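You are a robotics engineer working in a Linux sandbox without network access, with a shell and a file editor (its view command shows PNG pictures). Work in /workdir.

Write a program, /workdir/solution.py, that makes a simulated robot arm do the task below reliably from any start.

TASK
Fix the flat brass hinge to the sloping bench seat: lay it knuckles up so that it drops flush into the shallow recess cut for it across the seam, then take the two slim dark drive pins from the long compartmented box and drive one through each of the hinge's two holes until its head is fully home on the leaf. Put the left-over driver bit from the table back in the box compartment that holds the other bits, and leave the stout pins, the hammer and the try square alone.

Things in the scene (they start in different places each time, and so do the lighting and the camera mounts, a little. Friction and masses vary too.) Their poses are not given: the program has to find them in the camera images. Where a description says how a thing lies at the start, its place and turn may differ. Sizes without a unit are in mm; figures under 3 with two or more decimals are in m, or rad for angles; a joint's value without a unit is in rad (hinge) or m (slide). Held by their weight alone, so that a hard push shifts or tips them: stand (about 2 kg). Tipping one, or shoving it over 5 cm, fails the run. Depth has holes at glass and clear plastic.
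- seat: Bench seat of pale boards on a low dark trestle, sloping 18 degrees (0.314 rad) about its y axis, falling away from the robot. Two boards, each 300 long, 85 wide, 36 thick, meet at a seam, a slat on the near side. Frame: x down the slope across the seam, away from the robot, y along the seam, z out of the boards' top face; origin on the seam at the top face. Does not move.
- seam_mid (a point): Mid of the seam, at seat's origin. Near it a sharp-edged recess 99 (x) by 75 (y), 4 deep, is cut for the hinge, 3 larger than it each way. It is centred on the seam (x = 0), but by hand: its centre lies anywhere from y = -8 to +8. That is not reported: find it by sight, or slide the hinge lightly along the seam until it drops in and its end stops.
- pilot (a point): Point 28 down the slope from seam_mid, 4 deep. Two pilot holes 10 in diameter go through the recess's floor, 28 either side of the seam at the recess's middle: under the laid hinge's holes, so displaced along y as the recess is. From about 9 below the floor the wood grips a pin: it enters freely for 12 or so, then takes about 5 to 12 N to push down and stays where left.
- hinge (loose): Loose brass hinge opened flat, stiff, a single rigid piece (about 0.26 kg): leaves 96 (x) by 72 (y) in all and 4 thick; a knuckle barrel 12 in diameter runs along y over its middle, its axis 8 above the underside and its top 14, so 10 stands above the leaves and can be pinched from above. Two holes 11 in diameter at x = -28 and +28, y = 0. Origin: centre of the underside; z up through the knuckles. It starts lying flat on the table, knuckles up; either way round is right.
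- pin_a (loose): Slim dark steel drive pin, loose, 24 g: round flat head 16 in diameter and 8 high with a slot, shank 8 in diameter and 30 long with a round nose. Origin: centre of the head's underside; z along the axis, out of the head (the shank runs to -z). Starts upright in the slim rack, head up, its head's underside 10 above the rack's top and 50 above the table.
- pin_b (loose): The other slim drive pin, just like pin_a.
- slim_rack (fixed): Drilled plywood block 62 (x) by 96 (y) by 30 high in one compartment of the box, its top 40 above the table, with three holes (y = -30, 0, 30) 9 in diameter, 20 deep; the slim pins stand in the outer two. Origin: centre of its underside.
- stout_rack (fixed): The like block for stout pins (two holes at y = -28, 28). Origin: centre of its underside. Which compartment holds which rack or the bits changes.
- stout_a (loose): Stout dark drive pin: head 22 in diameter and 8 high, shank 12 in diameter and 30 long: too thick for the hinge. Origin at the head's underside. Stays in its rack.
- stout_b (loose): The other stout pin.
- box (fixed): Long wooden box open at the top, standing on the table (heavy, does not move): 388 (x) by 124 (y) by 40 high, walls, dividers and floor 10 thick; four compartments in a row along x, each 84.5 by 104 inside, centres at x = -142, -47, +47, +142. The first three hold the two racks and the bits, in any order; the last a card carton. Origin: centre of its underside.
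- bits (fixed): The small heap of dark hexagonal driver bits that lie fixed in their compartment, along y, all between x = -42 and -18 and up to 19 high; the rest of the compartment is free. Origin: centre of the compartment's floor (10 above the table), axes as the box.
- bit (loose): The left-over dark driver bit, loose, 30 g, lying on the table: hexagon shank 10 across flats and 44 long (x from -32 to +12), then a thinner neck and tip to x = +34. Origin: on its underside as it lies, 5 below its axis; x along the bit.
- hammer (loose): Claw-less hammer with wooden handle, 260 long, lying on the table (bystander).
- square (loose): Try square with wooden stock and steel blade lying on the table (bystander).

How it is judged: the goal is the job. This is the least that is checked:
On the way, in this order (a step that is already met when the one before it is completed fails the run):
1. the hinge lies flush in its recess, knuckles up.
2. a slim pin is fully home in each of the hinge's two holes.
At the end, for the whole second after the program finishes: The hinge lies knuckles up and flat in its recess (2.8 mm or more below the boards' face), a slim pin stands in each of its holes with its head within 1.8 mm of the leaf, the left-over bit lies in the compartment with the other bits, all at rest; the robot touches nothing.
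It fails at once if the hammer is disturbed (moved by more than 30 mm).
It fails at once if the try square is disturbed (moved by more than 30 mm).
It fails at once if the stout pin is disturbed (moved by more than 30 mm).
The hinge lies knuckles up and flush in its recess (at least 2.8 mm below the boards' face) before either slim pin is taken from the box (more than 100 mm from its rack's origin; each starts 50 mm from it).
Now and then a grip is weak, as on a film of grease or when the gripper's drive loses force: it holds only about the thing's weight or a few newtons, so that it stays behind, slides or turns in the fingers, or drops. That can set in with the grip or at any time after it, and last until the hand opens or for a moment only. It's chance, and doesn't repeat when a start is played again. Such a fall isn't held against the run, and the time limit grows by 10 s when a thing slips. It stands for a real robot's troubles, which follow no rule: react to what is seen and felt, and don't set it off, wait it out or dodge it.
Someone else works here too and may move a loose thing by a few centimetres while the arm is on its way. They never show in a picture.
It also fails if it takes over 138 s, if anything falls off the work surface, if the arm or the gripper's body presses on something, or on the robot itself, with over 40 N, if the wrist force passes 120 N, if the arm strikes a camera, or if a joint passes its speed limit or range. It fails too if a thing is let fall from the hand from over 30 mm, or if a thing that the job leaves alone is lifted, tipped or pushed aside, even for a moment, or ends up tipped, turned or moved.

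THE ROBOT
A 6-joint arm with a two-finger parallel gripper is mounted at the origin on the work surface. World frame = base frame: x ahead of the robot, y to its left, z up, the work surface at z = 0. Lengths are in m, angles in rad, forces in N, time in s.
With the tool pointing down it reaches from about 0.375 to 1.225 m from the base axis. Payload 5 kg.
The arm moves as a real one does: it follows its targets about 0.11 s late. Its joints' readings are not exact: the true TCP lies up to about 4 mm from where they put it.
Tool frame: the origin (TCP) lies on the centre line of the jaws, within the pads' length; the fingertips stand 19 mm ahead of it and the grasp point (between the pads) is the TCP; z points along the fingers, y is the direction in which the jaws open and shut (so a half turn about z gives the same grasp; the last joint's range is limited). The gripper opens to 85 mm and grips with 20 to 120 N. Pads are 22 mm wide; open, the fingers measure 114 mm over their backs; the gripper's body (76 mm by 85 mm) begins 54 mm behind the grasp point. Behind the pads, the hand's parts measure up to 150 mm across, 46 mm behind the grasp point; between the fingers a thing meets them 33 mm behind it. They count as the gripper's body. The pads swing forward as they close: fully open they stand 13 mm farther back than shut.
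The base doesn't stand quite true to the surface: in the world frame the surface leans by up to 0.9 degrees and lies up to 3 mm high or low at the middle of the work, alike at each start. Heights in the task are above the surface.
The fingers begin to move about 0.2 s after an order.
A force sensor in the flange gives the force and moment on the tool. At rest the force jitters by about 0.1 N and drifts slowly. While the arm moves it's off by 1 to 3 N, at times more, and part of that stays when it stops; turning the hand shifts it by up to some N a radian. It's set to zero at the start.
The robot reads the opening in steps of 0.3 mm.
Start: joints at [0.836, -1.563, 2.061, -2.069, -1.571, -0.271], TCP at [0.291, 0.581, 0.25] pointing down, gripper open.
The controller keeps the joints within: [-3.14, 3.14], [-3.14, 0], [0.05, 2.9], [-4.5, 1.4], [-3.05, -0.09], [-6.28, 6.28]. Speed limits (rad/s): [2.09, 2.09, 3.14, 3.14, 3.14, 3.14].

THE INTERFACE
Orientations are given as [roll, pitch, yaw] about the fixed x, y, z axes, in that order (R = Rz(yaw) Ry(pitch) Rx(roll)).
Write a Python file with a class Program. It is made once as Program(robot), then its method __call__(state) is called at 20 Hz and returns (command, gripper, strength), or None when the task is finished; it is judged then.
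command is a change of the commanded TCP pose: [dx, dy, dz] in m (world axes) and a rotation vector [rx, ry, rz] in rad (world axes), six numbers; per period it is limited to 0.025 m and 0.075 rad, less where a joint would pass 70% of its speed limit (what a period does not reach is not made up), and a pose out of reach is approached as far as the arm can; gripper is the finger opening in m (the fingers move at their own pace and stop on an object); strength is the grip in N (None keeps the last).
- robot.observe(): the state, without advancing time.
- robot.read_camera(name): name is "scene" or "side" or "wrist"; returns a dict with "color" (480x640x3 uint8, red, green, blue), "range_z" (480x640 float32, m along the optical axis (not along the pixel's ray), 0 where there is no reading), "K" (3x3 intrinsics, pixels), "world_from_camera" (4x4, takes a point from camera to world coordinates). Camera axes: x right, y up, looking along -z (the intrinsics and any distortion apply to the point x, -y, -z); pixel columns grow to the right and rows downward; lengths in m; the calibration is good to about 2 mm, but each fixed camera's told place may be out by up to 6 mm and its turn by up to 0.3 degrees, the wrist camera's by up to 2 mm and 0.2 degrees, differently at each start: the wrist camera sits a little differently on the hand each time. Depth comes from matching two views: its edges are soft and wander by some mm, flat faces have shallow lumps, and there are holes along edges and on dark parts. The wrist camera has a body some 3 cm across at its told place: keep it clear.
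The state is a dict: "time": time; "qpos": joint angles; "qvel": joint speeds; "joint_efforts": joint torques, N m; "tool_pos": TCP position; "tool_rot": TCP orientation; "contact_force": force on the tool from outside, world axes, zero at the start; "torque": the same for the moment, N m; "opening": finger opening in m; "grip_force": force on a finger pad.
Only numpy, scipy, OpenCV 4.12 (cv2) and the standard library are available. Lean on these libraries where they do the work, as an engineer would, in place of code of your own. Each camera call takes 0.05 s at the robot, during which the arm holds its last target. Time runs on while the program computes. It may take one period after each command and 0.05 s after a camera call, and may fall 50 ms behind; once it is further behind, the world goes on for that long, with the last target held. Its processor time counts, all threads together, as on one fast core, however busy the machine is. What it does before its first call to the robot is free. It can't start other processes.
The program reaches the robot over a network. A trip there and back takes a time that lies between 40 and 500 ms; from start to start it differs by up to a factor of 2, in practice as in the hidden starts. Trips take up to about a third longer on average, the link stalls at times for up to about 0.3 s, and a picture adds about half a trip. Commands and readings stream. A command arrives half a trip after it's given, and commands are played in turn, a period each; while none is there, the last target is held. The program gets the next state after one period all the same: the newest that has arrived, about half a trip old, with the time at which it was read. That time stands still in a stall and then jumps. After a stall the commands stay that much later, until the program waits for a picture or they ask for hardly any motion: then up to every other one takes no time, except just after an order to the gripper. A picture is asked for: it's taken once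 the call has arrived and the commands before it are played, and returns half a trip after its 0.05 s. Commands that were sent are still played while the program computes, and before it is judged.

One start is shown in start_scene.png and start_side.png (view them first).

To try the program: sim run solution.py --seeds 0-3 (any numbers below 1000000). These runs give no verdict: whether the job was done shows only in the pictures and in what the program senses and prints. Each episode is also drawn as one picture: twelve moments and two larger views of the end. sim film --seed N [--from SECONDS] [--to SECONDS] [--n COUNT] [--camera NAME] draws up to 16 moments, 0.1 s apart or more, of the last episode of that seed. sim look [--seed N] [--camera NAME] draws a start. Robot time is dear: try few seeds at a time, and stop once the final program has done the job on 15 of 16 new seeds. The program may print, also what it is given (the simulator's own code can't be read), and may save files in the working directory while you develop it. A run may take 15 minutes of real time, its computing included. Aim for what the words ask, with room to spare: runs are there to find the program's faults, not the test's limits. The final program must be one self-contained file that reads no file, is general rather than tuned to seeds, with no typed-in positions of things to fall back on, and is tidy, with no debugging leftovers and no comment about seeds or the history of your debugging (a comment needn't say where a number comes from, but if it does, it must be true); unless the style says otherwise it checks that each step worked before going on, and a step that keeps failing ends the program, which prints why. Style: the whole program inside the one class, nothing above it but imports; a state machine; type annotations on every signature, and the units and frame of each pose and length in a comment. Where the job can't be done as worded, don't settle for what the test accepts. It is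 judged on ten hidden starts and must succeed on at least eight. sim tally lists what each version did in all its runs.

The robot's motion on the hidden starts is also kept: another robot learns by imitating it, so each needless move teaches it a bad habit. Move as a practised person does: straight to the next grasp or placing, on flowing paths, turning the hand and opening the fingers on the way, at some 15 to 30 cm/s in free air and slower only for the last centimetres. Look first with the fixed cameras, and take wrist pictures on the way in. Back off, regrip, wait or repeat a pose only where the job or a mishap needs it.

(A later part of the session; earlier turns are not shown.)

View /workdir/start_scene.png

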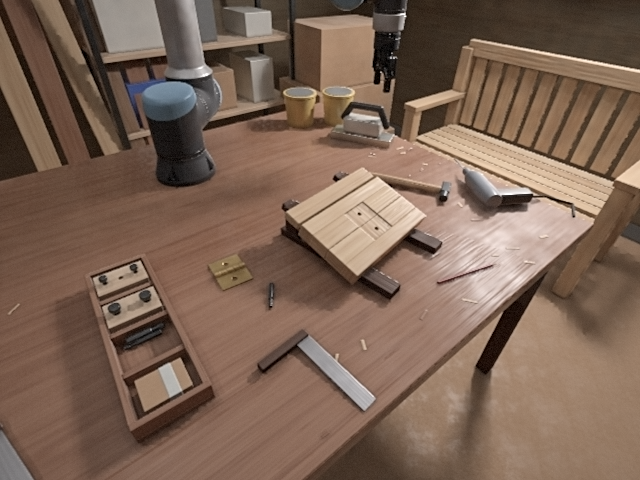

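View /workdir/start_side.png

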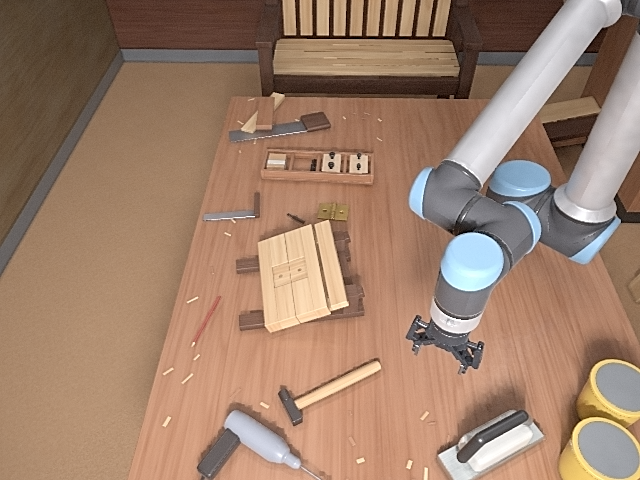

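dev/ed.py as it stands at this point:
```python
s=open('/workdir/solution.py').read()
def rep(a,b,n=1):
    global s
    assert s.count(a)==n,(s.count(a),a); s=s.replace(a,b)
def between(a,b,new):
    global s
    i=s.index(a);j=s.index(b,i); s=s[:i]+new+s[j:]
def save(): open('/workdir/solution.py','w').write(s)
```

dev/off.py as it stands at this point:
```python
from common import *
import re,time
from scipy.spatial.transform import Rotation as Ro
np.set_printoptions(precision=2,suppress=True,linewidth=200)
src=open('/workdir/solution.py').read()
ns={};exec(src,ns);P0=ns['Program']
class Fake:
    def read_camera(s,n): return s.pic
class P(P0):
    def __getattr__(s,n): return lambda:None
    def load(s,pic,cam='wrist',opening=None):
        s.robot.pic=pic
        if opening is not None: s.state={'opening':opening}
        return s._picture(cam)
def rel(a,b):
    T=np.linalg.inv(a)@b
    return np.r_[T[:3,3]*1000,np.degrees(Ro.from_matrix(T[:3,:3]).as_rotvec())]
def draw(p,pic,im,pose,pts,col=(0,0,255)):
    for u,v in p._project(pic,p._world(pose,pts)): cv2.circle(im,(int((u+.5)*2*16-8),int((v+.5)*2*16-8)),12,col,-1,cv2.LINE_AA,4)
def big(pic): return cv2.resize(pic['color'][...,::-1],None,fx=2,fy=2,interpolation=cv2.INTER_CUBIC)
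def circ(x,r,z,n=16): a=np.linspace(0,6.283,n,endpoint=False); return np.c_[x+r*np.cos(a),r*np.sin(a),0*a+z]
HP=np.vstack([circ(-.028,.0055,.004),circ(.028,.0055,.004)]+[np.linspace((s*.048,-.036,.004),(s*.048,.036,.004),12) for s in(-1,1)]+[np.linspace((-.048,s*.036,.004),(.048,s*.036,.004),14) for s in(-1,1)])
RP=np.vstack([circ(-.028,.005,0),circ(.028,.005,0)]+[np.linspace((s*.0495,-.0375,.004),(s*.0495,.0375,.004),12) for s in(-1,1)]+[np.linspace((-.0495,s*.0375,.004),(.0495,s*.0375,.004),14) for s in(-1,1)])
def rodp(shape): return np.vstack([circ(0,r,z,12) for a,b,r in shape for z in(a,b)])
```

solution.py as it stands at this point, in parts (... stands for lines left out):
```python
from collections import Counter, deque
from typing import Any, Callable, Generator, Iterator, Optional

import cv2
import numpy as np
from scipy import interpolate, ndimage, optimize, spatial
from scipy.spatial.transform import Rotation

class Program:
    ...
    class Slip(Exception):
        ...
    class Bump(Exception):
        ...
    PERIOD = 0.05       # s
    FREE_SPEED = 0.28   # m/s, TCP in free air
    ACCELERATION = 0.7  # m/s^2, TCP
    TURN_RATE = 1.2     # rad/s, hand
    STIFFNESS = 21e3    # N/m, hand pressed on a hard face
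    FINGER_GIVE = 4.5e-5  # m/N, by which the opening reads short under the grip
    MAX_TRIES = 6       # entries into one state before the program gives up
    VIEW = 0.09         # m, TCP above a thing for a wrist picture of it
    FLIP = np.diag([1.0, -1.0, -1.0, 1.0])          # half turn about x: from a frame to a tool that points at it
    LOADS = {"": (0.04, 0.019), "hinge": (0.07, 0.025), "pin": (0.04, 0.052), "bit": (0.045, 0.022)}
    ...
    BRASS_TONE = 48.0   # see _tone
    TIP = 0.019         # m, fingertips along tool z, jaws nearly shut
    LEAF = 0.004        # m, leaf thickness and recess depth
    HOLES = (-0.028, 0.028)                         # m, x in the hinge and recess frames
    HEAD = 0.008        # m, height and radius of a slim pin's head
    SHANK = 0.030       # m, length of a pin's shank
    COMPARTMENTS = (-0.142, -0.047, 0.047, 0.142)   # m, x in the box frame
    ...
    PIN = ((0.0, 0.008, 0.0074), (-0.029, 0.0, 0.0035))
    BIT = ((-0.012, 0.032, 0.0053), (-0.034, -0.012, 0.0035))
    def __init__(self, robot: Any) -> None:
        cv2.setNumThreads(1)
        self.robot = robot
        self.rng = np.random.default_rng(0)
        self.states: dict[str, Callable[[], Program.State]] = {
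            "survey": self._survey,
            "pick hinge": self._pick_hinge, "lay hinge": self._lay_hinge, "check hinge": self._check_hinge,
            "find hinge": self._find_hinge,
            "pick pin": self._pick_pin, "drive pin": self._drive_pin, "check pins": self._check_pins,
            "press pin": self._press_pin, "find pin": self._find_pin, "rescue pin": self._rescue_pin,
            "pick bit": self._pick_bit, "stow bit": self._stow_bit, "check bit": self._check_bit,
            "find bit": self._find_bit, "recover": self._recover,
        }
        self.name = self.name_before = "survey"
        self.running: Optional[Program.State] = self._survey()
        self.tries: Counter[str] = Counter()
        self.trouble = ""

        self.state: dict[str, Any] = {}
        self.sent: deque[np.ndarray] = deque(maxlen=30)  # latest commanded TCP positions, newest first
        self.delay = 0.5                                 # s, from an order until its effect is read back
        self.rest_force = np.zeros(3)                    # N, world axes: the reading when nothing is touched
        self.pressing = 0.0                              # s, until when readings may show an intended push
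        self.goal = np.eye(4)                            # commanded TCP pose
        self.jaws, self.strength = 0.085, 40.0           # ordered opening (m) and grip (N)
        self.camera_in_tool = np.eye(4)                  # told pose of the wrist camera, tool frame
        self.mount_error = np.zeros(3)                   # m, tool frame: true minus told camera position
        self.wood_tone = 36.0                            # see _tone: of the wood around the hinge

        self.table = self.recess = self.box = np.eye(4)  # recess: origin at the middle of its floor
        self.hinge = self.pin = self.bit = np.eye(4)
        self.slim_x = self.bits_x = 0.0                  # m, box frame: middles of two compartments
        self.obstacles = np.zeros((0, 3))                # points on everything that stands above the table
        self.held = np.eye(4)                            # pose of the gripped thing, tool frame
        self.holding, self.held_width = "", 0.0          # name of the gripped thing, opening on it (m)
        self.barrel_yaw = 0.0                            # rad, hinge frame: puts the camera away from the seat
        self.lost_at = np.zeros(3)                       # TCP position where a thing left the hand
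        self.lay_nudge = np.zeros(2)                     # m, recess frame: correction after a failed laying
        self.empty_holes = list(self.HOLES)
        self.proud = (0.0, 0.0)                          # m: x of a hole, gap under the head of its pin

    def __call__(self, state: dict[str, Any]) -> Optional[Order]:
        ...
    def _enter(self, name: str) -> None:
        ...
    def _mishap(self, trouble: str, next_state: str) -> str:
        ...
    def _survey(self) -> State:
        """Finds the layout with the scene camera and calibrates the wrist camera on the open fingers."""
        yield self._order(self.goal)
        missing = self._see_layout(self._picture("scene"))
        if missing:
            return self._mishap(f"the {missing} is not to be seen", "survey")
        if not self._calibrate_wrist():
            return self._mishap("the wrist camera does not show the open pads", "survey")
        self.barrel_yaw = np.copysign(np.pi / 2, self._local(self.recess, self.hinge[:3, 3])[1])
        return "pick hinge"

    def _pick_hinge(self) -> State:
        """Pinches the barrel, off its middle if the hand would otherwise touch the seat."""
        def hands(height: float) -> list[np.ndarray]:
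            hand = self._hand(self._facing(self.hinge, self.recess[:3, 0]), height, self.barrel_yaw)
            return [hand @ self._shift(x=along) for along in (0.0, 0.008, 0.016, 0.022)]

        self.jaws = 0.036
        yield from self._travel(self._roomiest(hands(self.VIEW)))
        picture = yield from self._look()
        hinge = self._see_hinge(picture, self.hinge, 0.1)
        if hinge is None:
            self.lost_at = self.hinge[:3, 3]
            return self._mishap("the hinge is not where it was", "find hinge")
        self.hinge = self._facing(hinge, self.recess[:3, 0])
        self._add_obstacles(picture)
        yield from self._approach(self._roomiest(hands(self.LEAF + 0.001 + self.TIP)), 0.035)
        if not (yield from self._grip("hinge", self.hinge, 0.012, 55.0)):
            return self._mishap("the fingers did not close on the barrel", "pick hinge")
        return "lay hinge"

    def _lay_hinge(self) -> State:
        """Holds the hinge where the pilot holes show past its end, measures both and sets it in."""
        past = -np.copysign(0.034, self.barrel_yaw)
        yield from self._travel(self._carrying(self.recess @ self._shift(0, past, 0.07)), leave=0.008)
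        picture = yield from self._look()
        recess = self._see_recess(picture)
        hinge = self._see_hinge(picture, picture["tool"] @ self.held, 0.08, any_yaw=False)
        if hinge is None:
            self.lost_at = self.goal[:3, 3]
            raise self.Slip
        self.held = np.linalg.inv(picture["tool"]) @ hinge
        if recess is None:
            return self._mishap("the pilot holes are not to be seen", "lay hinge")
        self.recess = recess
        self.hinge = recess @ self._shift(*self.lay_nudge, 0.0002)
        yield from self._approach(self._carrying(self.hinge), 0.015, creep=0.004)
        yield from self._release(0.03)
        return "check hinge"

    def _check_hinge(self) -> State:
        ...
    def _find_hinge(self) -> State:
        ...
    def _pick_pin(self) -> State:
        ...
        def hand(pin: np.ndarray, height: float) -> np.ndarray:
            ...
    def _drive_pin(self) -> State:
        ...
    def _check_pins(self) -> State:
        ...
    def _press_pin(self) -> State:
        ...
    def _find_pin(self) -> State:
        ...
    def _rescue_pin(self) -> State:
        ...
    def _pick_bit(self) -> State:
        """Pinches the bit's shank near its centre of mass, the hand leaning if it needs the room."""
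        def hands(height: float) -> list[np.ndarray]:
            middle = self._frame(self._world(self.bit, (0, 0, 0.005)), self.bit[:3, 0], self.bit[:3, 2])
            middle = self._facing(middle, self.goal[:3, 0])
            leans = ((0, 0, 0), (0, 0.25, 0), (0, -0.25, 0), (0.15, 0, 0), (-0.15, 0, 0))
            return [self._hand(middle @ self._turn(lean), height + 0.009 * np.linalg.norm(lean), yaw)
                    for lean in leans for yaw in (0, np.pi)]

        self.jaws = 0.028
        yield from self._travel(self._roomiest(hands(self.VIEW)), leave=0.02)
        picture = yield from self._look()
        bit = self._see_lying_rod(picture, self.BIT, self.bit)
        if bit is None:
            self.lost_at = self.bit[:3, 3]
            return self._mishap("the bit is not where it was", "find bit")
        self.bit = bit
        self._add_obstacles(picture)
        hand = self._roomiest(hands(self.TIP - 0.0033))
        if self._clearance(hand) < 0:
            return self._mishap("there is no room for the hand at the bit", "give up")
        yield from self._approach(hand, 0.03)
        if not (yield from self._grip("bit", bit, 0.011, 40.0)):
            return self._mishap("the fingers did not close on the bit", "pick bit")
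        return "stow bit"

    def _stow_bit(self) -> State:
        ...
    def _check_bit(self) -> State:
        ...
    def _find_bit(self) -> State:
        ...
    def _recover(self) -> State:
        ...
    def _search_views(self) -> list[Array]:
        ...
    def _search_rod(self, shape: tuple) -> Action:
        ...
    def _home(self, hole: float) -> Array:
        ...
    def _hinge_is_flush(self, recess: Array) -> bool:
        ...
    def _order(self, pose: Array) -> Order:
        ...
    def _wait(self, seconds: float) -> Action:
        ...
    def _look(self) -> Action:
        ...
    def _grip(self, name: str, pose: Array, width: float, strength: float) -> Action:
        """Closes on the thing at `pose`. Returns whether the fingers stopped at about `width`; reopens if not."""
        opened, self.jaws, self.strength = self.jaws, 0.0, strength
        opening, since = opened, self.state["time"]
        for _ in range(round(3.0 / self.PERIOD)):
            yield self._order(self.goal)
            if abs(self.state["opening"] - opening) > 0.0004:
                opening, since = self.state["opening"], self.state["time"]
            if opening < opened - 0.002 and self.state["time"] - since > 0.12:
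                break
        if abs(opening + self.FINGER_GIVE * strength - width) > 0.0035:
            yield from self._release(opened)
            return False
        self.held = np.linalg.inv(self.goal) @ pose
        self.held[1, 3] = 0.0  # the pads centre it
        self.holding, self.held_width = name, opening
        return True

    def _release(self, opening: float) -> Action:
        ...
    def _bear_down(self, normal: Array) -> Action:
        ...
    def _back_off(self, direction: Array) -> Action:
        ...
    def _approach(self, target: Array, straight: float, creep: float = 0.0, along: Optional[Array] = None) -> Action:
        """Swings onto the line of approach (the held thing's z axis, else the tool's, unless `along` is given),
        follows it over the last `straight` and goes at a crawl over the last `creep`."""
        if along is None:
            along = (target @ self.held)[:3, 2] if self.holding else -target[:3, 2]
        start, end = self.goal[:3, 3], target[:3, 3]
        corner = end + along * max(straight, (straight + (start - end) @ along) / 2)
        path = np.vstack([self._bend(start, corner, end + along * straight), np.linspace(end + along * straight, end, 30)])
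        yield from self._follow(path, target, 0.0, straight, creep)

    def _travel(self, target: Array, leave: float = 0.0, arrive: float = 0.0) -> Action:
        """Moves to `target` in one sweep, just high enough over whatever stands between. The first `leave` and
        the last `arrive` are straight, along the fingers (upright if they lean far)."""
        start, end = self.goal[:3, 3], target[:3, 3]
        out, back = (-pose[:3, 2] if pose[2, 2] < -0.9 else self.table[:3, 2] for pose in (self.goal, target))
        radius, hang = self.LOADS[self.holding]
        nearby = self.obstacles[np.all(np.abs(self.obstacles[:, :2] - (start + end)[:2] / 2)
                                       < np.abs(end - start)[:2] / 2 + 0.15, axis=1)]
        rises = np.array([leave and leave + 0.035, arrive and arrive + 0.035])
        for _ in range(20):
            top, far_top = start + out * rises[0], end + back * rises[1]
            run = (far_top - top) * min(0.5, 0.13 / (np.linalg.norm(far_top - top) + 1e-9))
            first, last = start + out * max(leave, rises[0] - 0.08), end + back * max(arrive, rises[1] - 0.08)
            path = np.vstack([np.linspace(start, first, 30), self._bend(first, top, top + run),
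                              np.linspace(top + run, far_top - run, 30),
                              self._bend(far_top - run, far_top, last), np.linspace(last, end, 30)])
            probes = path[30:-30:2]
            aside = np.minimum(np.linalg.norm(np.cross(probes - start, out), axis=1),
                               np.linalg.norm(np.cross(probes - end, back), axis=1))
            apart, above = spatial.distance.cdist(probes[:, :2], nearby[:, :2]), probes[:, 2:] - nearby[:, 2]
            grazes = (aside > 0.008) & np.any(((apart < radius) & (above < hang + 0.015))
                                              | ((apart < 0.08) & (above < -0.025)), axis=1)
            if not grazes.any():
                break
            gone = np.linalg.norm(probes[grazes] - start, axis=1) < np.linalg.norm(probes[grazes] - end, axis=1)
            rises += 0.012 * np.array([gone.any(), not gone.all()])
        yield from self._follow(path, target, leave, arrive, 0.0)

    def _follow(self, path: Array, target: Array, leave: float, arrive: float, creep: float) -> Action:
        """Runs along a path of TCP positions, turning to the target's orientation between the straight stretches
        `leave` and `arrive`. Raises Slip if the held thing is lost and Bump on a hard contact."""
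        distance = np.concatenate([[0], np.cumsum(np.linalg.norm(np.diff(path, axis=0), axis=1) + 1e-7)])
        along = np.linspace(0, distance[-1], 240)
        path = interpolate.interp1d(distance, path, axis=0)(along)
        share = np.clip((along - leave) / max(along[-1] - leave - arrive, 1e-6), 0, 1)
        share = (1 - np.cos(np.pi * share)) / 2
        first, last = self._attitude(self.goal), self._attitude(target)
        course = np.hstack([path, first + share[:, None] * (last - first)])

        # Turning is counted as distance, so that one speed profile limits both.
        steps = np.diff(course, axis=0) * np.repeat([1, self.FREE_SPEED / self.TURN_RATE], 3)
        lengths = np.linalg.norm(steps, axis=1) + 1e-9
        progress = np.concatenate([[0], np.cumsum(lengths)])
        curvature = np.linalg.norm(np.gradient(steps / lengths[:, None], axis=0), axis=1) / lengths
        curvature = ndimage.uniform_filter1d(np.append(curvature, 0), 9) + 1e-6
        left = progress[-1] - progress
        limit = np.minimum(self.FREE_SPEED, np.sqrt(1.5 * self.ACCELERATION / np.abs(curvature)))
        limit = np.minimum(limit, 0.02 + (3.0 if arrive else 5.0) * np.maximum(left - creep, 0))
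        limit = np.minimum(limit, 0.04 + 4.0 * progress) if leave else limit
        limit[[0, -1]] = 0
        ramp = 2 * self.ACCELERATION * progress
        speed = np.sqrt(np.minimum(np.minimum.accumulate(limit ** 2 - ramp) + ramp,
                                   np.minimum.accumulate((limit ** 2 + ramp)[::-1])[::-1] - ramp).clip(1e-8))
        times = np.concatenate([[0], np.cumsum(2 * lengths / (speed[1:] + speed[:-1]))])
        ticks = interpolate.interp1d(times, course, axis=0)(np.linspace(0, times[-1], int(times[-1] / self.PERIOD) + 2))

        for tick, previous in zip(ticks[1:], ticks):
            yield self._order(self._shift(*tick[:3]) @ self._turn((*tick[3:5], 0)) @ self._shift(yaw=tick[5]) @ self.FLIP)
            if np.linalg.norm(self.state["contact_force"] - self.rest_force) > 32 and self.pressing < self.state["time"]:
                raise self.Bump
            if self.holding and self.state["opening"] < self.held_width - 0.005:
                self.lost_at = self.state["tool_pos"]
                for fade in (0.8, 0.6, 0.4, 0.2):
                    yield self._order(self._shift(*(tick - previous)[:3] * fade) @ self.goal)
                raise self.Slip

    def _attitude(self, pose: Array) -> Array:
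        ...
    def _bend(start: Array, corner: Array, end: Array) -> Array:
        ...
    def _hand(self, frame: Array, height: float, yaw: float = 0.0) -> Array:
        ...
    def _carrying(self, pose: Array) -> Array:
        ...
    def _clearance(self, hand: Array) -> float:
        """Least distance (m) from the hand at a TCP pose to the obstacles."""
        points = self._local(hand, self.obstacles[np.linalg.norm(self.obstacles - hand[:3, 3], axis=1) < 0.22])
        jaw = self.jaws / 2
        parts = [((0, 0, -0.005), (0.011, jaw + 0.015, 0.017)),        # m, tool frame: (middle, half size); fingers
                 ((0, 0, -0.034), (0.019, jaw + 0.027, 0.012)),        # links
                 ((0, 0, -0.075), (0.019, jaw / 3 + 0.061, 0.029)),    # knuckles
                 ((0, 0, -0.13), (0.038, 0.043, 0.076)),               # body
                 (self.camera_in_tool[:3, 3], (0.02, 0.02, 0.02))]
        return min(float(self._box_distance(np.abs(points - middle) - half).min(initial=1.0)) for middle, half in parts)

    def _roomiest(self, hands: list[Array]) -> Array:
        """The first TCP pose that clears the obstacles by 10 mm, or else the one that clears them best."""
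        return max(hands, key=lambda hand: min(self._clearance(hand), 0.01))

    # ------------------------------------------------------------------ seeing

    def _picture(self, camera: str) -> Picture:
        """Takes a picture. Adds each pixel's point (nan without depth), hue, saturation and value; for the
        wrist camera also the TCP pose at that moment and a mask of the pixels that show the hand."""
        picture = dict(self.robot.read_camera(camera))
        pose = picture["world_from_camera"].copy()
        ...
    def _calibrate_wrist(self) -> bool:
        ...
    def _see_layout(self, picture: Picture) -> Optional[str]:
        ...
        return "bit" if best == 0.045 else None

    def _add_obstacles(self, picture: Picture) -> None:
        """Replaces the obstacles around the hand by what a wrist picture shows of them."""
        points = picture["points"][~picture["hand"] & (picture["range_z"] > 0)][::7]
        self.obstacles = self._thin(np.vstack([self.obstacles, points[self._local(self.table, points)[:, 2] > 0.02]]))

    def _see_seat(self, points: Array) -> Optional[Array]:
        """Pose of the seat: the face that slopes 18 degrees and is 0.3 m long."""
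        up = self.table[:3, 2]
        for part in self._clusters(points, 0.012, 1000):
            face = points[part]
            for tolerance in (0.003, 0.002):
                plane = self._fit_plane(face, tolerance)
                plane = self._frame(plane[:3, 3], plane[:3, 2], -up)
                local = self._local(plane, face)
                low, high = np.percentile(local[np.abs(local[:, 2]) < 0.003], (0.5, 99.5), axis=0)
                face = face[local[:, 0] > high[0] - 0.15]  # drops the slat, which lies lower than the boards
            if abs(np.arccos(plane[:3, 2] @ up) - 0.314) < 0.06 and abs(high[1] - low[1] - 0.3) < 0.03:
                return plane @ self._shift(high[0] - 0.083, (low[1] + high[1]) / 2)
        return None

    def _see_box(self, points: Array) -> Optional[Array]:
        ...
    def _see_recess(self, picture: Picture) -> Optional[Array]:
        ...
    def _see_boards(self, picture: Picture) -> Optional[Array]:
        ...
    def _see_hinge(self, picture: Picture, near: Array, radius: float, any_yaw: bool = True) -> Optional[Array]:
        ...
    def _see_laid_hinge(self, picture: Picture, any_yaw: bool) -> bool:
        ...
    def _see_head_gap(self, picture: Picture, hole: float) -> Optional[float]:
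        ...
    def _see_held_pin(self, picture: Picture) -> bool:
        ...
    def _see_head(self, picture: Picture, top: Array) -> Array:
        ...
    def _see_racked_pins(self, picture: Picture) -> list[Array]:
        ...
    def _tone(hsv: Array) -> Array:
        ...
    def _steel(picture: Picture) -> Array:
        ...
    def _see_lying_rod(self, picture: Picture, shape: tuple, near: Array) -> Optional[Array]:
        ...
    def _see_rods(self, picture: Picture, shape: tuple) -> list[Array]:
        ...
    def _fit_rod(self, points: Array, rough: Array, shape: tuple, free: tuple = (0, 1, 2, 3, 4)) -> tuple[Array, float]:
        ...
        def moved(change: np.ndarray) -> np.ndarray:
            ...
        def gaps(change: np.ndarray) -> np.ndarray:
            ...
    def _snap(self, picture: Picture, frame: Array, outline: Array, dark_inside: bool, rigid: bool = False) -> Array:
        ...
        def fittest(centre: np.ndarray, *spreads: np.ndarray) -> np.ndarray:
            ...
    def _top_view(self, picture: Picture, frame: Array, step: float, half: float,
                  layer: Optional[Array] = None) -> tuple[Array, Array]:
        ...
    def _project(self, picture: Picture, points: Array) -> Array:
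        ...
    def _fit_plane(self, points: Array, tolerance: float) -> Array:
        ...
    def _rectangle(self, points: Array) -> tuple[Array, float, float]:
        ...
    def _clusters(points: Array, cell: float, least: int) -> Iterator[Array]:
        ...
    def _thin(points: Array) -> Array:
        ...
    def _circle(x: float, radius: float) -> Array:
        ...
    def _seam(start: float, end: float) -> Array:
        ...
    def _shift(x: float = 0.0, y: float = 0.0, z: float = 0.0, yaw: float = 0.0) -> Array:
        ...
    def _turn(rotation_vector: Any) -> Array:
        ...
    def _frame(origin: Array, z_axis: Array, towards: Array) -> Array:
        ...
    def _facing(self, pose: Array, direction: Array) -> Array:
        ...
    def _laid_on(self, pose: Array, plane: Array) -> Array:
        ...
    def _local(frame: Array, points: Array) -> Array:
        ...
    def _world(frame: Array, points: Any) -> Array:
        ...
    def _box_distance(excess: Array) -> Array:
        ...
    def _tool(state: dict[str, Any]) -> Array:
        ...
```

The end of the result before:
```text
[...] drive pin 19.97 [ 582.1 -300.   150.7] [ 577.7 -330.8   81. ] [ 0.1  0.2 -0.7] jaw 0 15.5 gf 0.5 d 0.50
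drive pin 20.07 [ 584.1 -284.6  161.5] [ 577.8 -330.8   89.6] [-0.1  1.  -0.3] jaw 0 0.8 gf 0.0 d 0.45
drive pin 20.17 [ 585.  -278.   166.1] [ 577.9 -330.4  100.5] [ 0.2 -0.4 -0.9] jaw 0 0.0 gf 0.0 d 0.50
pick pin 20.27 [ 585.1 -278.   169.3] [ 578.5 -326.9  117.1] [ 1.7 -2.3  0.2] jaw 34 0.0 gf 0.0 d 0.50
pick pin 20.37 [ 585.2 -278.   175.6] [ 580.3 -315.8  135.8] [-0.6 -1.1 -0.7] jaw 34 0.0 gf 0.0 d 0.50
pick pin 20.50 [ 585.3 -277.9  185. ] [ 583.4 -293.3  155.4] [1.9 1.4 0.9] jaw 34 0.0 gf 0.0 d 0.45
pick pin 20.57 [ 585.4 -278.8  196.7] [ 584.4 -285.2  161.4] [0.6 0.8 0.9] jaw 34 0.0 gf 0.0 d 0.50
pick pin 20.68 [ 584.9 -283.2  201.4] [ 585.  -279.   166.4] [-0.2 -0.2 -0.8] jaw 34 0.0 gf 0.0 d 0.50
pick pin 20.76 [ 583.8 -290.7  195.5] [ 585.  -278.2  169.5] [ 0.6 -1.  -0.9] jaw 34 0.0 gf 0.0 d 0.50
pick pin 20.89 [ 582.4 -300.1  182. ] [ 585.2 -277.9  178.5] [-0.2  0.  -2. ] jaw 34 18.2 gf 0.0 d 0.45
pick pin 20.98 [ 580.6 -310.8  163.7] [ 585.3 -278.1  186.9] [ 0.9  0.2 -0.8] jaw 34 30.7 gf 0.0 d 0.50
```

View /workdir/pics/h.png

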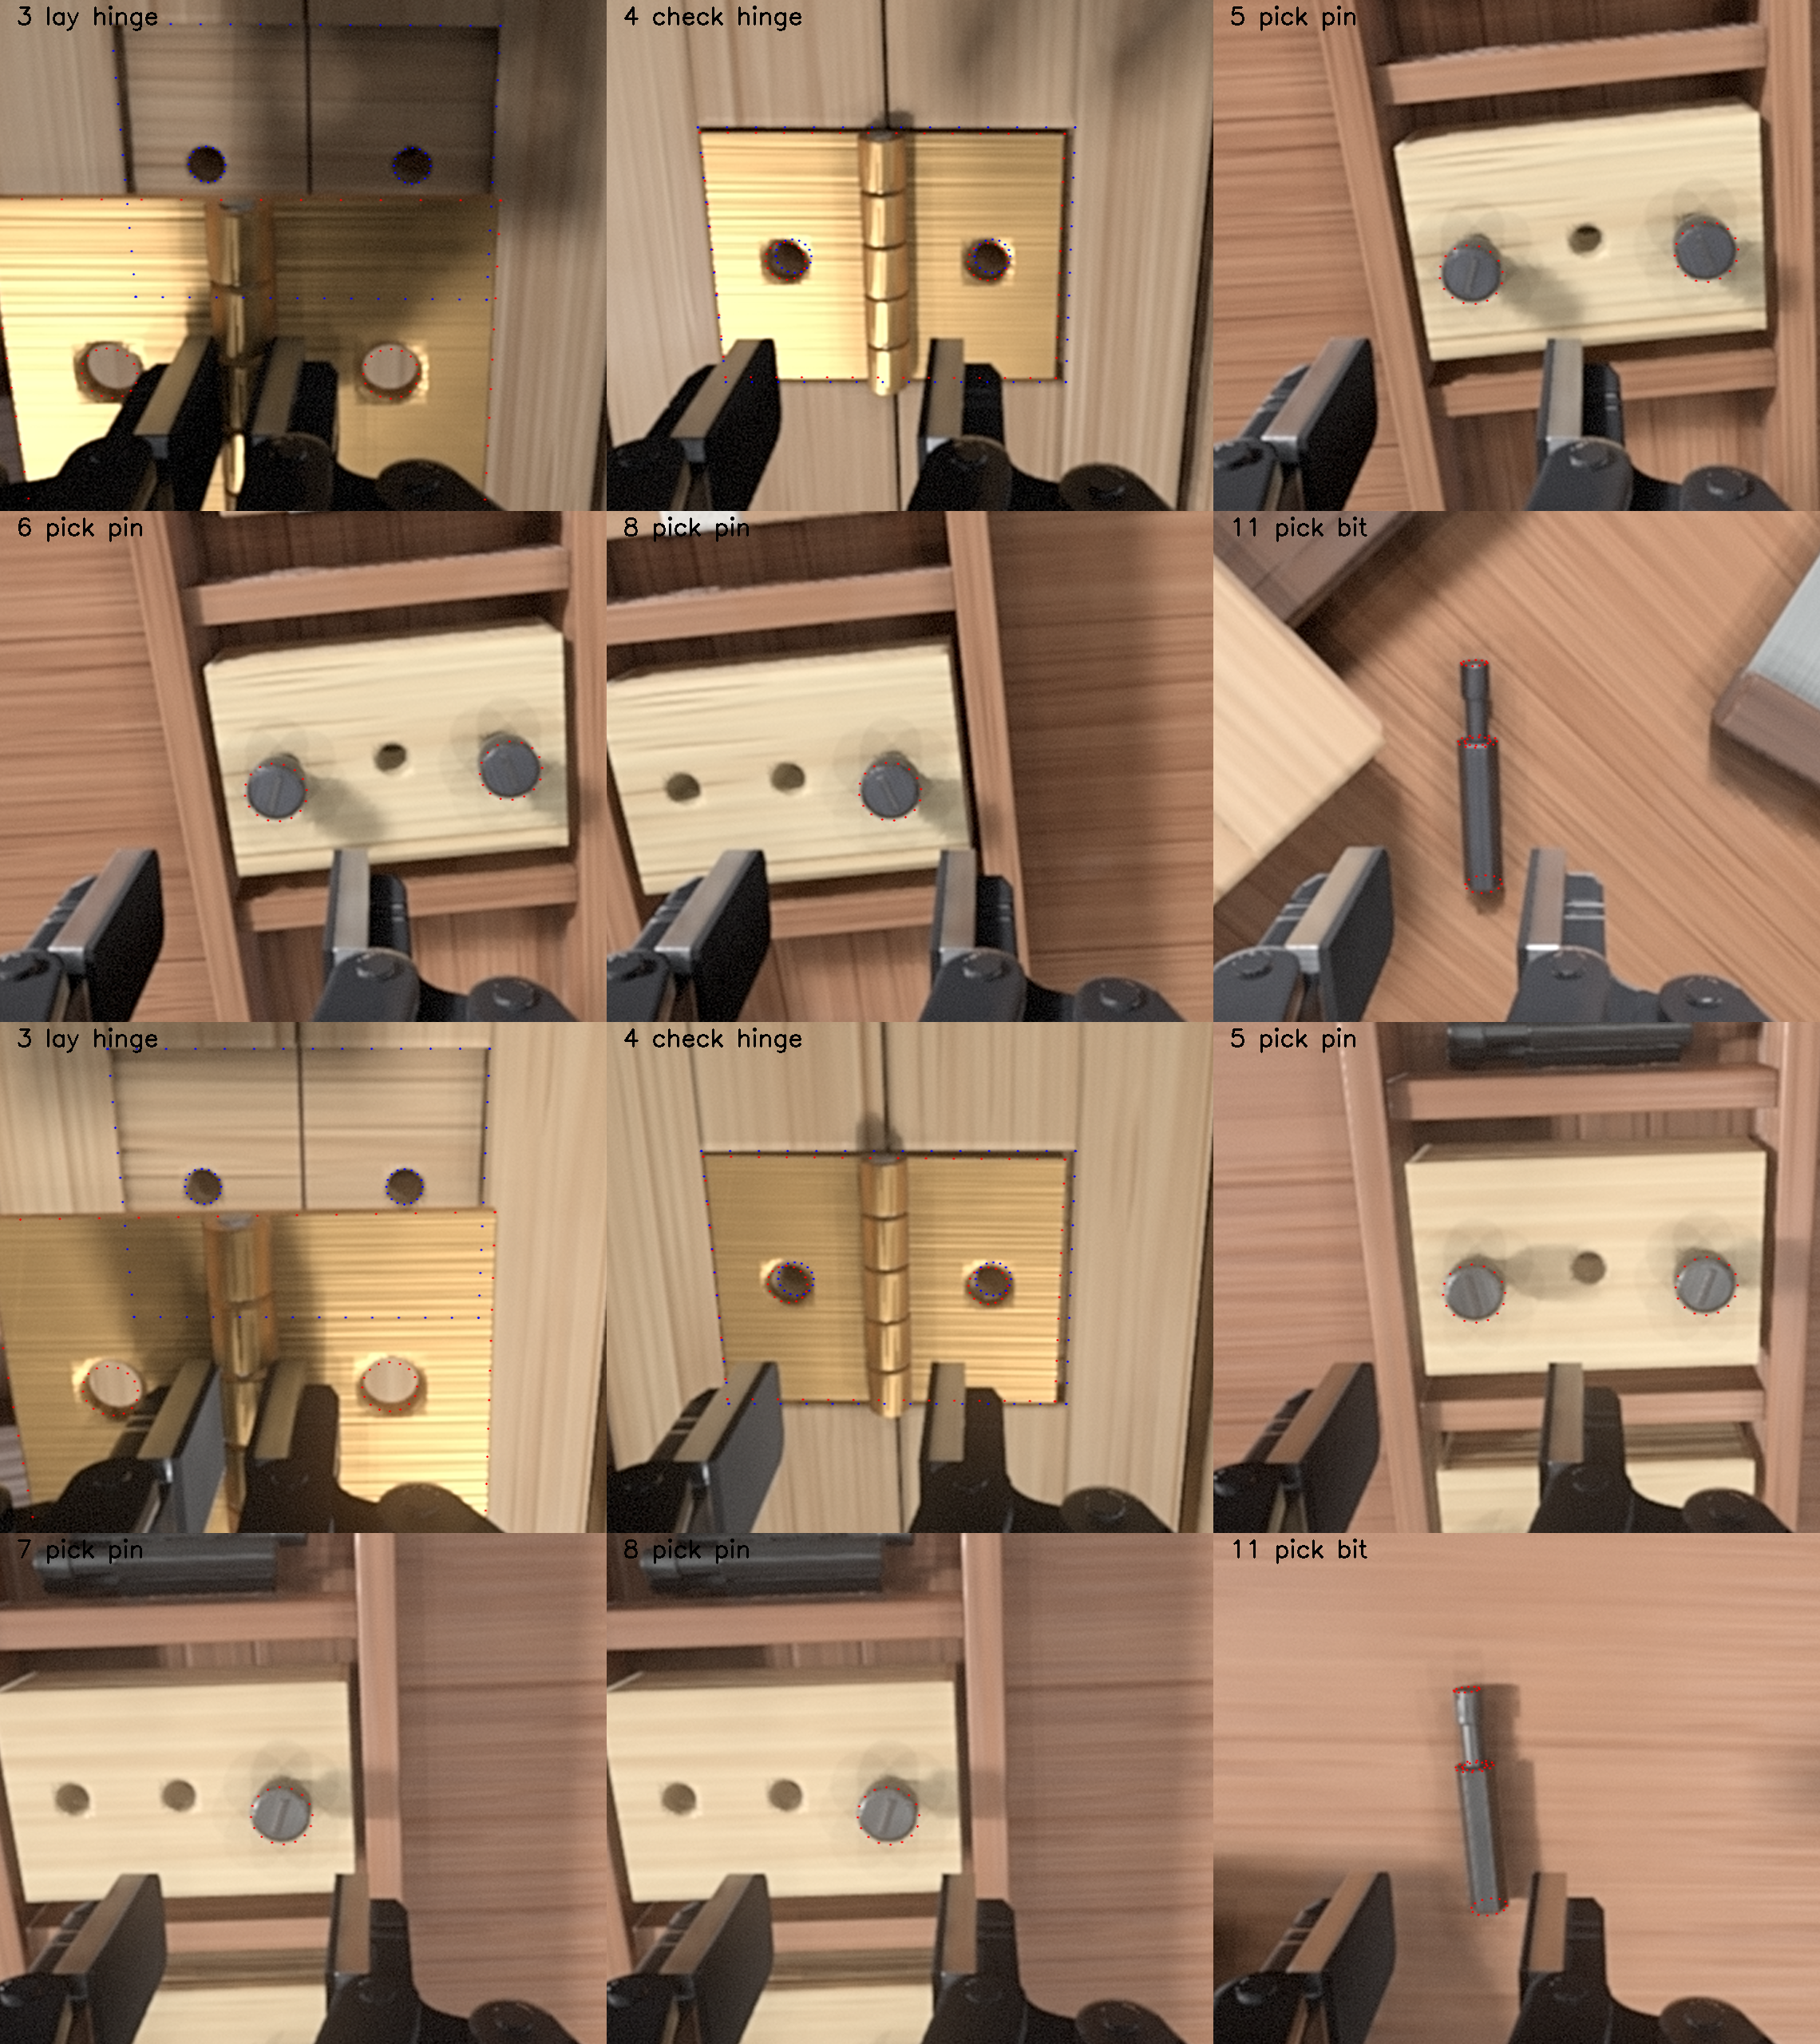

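```bash
cd /workdir/dev; python3 - <<'E'
from ed import *
import re,ed
rep("*self.lay_nudge, 0.0002)","*self.lay_nudge, 0.0014)")
# departure distance is remembered by grip / release
ed.s=re.sub(r", leave=0\.\d+","",ed.s)
rep('''    def _travel(self, target: Array, leave: float = 0.0, arrive: float = 0.0) -> Action:
        """Moves to `target` in one sweep, just high enough over whatever stands between. The first `leave` and
        the last `arrive` are straight, along the fingers (upright if they lean far)."""
        start, end = self.goal[:3, 3], target[:3, 3]
''','''    def _travel(self, target: Array, arrive: float = 0.0) -> Action:
        """Moves to `target` in one sweep, just high enough over whatever stands between. It leaves the way it
        came in, and the last `arrive` is straight along the fingers (upright if they lean far)."""
        start, end, leave = self.goal[:3, 3], target[:3, 3], self.way_out
        self.way_out = np.zeros(3)
''')
between("        out, back = (-pose","        radius, hang",'''        out = leave / np.linalg.norm(leave) if leave.any() else self.table[:3, 2]
        leave, back = float(np.linalg.norm(leave)), self.table[:3, 2]
''')
rep('''is straight along the fingers (upright if they lean far)."""''','''is straight down."""''')
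rep('''        yield from self._follow(path, target, 0.0, straight, creep)
''','''        self.way_out = along * straight
        yield from self._follow(path, target, 0.0, straight, creep)
''')
rep('''        yield from self._follow(path, target, leave, arrive, 0.0)
''','''        self.way_out = back * arrive
        yield from self._follow(path, target, leave, arrive, 0.0)
''')
rep('''        self.way_out = np.zeros(3)
        out =''','''        out =''')
rep('''        self.jaws, self.strength = 0.085''','''        self.way_out = np.zeros(3)                       # m, world axes: straight stretch that frees the hand
        self.jaws, self.strength = 0.085''')
rep('''                self.lost_at = self.state["tool_pos"]
''','''                self.lost_at, self.way_out = self.state["tool_pos"], np.zeros(3)
''')
rep("self.LEAF + 0.001 + self.TIP)), 0.035)","self.LEAF + 0.001 + self.TIP)), 0.02)")
rep('''        self.held[1, 3] = 0.0  # the pads centre it
''','''        across = self.held[:3, np.argmax(np.abs(self.held[1, :3]))]
        self.held = self._turn(np.cross(across, (0, np.sign(across[1]), 0))) @ self.held  # the pads square it ...
        self.held[1, 3] = 0.0                                                             # ... and centre it
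''')
between("        def hands(height: float) -> list[np.ndarray]:\n            middle = self._frame(self._world(self.bit","        picture = yield",'''        def hands(height: float) -> Iterator[np.ndarray]:
            ways = np.array(list(product((0.005, 0.014, 0.023, -0.003), (0, 0.17, -0.17), (0, 0.3, -0.3, 0.55, -0.55),
                                         (0, 0.3, -0.3), (0, np.pi))))
            effort = np.abs(ways - ways[0]) @ (40, 5, 2, 4, 0.3)
            for along, roll, pitch, skew, side in ways[np.argsort(effort)]:
                middle = self._frame(self._world(self.bit, (0, 0, along)), self.bit[:3, 0], self.bit[:3, 2])
                middle = self._facing(middle, self.goal[:3, 0]) @ self._shift(z=0.016 * abs(roll) + 0.006 * abs(pitch))
                yield self._hand(middle @ self._shift(yaw=skew) @ self._turn((roll, pitch, 0)), height, side)

        self.jaws = 0.024
        yield from self._travel(self._roomiest(hands(self.VIEW)))
''')
rep("the hand leaning if it needs the room","the hand shifted or leaning if it needs the room")
rep("from typing import Any, Callable, Generator, Iterator, Optional","from itertools import product\nfrom typing import Any, Callable, Generator, Iterable, Iterator, Optional")
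between("        parts = [((0, 0, -0.005)","    # ------------------------------------------------------------------ seeing",'''        parts = np.array([((0, 0, -0.004), (0.011, jaw + 0.015, 0.018)),       # m, tool frame: middle, half size
                          ((0, 0, -0.024), (0.014, jaw + 0.022, 0.005)),       # of the fingers, their roots,
                          ((0, 0, -0.037), (0.015, jaw + 0.032, 0.010)),       # the links,
                          ((0, 0, -0.052), (0.019, jaw / 2 + 0.048, 0.006)),
                          ((0, 0, -0.080), (0.019, jaw / 4 + 0.062, 0.022)),   # the knuckles,
                          ((0, 0, -0.130), (0.038, 0.043, 0.076)),             # the body
                          (self.camera_in_tool[:3, 3], (0.02, 0.02, 0.02))])   # and the camera
        return float(self._box_distance(np.abs(points[:, None] - parts[:, 0]) - parts[:, 1]).min(initial=1.0))

    def _roomiest(self, hands: Iterable[Array]) -> Array:
        """The first TCP pose that clears the obstacles by 7 mm, or else the one that clears them best."""
        tried = []
        for hand in hands:
            tried.append((self._clearance(hand), hand))
            if tried[-1][0] > 0.007:
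                break
        return max(tried, key=lambda entry: entry[0])[1]

''')
rep("self.obstacles - hand[:3, 3], axis=1) < 0.22","self.obstacles - hand[:3, 3], axis=1) < 0.17")
between('''        points = picture["points"][~picture["hand"] & (picture["range_z"] > 0)][::7]''',"    def _see_seat",'''        depth = picture["range_z"]
        sound = (cv2.morphologyEx(depth, cv2.MORPH_GRADIENT, np.ones((3, 3))) < 0.008) & (depth > 0) & ~picture["hand"]
        column, row = np.round(self._project(picture, self.obstacles)).T
        inside = np.flatnonzero((column >= 0) & (column < depth.shape[1]) & (row >= 0) & (row < depth.shape[0]))
        seen = depth[row[inside].astype(int), column[inside].astype(int)]
        superseded = inside[seen > -self._local(picture["pose"], self.obstacles[inside])[:, 2] - 0.005]
        points = picture["points"][sound][::5]
        self.obstacles = self._thin(np.vstack([np.delete(self.obstacles, superseded, axis=0),
                                               points[self._local(self.table, points)[:, 2] > 0.02]]))

''')
rep("Replaces the obstacles around the hand by what a wrist picture shows of them.","Replaces the obstacles that are in sight of a wrist picture by what it shows of them.")
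save()
E
python3 - <<'E'
from off import *
pics,log=pickle.load(open(glob.glob('../data/run_*15620*')[0],'rb'))
name,cam,raw,snap=pics[-1]
p=P(Fake());p.__dict__.update(snap);p.way_out=np.zeros(3);p.robot.pic=raw
def noop(*a,**k):
    return;yield
p._travel=noop;p._wait=noop
def ap(h,*a,**k):
    print('hand',rel(p.bit@p._turn((0,np.pi/2,0))@p.FLIP,h),p._clearance(h),h[:3,2]);raise SystemExit;yield
p._approach=ap
t=time.time()
try:
  for _ in p._pick_bit(): pass
finally: print(time.time()-t)
E
python3 rp.py 18548,17751,18042,15621 "pick hinge"
cat > inj.txt <<'E'

import json as _js
_Rec=Program
class Program(_Rec):
    """drops things on purpose: {name: seconds after the grip}"""
    def __init__(s,r):
        super().__init__(r); s._plan=[list(x) for x in PLAN]; s._t=0; s._open=0
    def __call__(s,st):
        r=super().__call__(st)
        if r is None: return r
        s._t=s._t+.05 if s.holding else 0
        if s._plan and s.holding==s._plan[0][0] and s._t>s._plan[0][1]:
            print('INJECT',s._plan.pop(0),s.goal[:3,3].round(3)); s._open=3
        if s._open: s._open-=1; return r[0],s.held_width+.005,r[2]
        return r
E
cat > inj.sh <<'E'
#!/bin/bash
# inj.sh seed plan
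cd /workdir; (cat solution.py dev/wrap.txt dev/inj.txt; echo "PLAN=$2") > dev/inj_$1.py; sim run dev/inj_$1.py --seeds $1
E
chmod +x inj.sh
```

View /workdir/pics/h.png

```text
hand [-18.64   0.   -16.8   -0.    17.19   0.  ] 0.007112421474527561 [ 0.2   0.21 -0.96]
0.11931753158569336
2 5.6 pick hinge [-15.63  22.86   1.42   0.75   0.31  -1.79] 1.000
2 5.4 pick hinge [-2.28  1.37 -0.31  0.29  0.59 -0.01] 1.000
2 5.7 pick hinge [20.64 25.36  3.23  0.08  0.48 -0.72] 1.002
2 5.0 pick hinge [ 12.98 -17.45   4.79   0.35   0.22   0.28] 1.004
```

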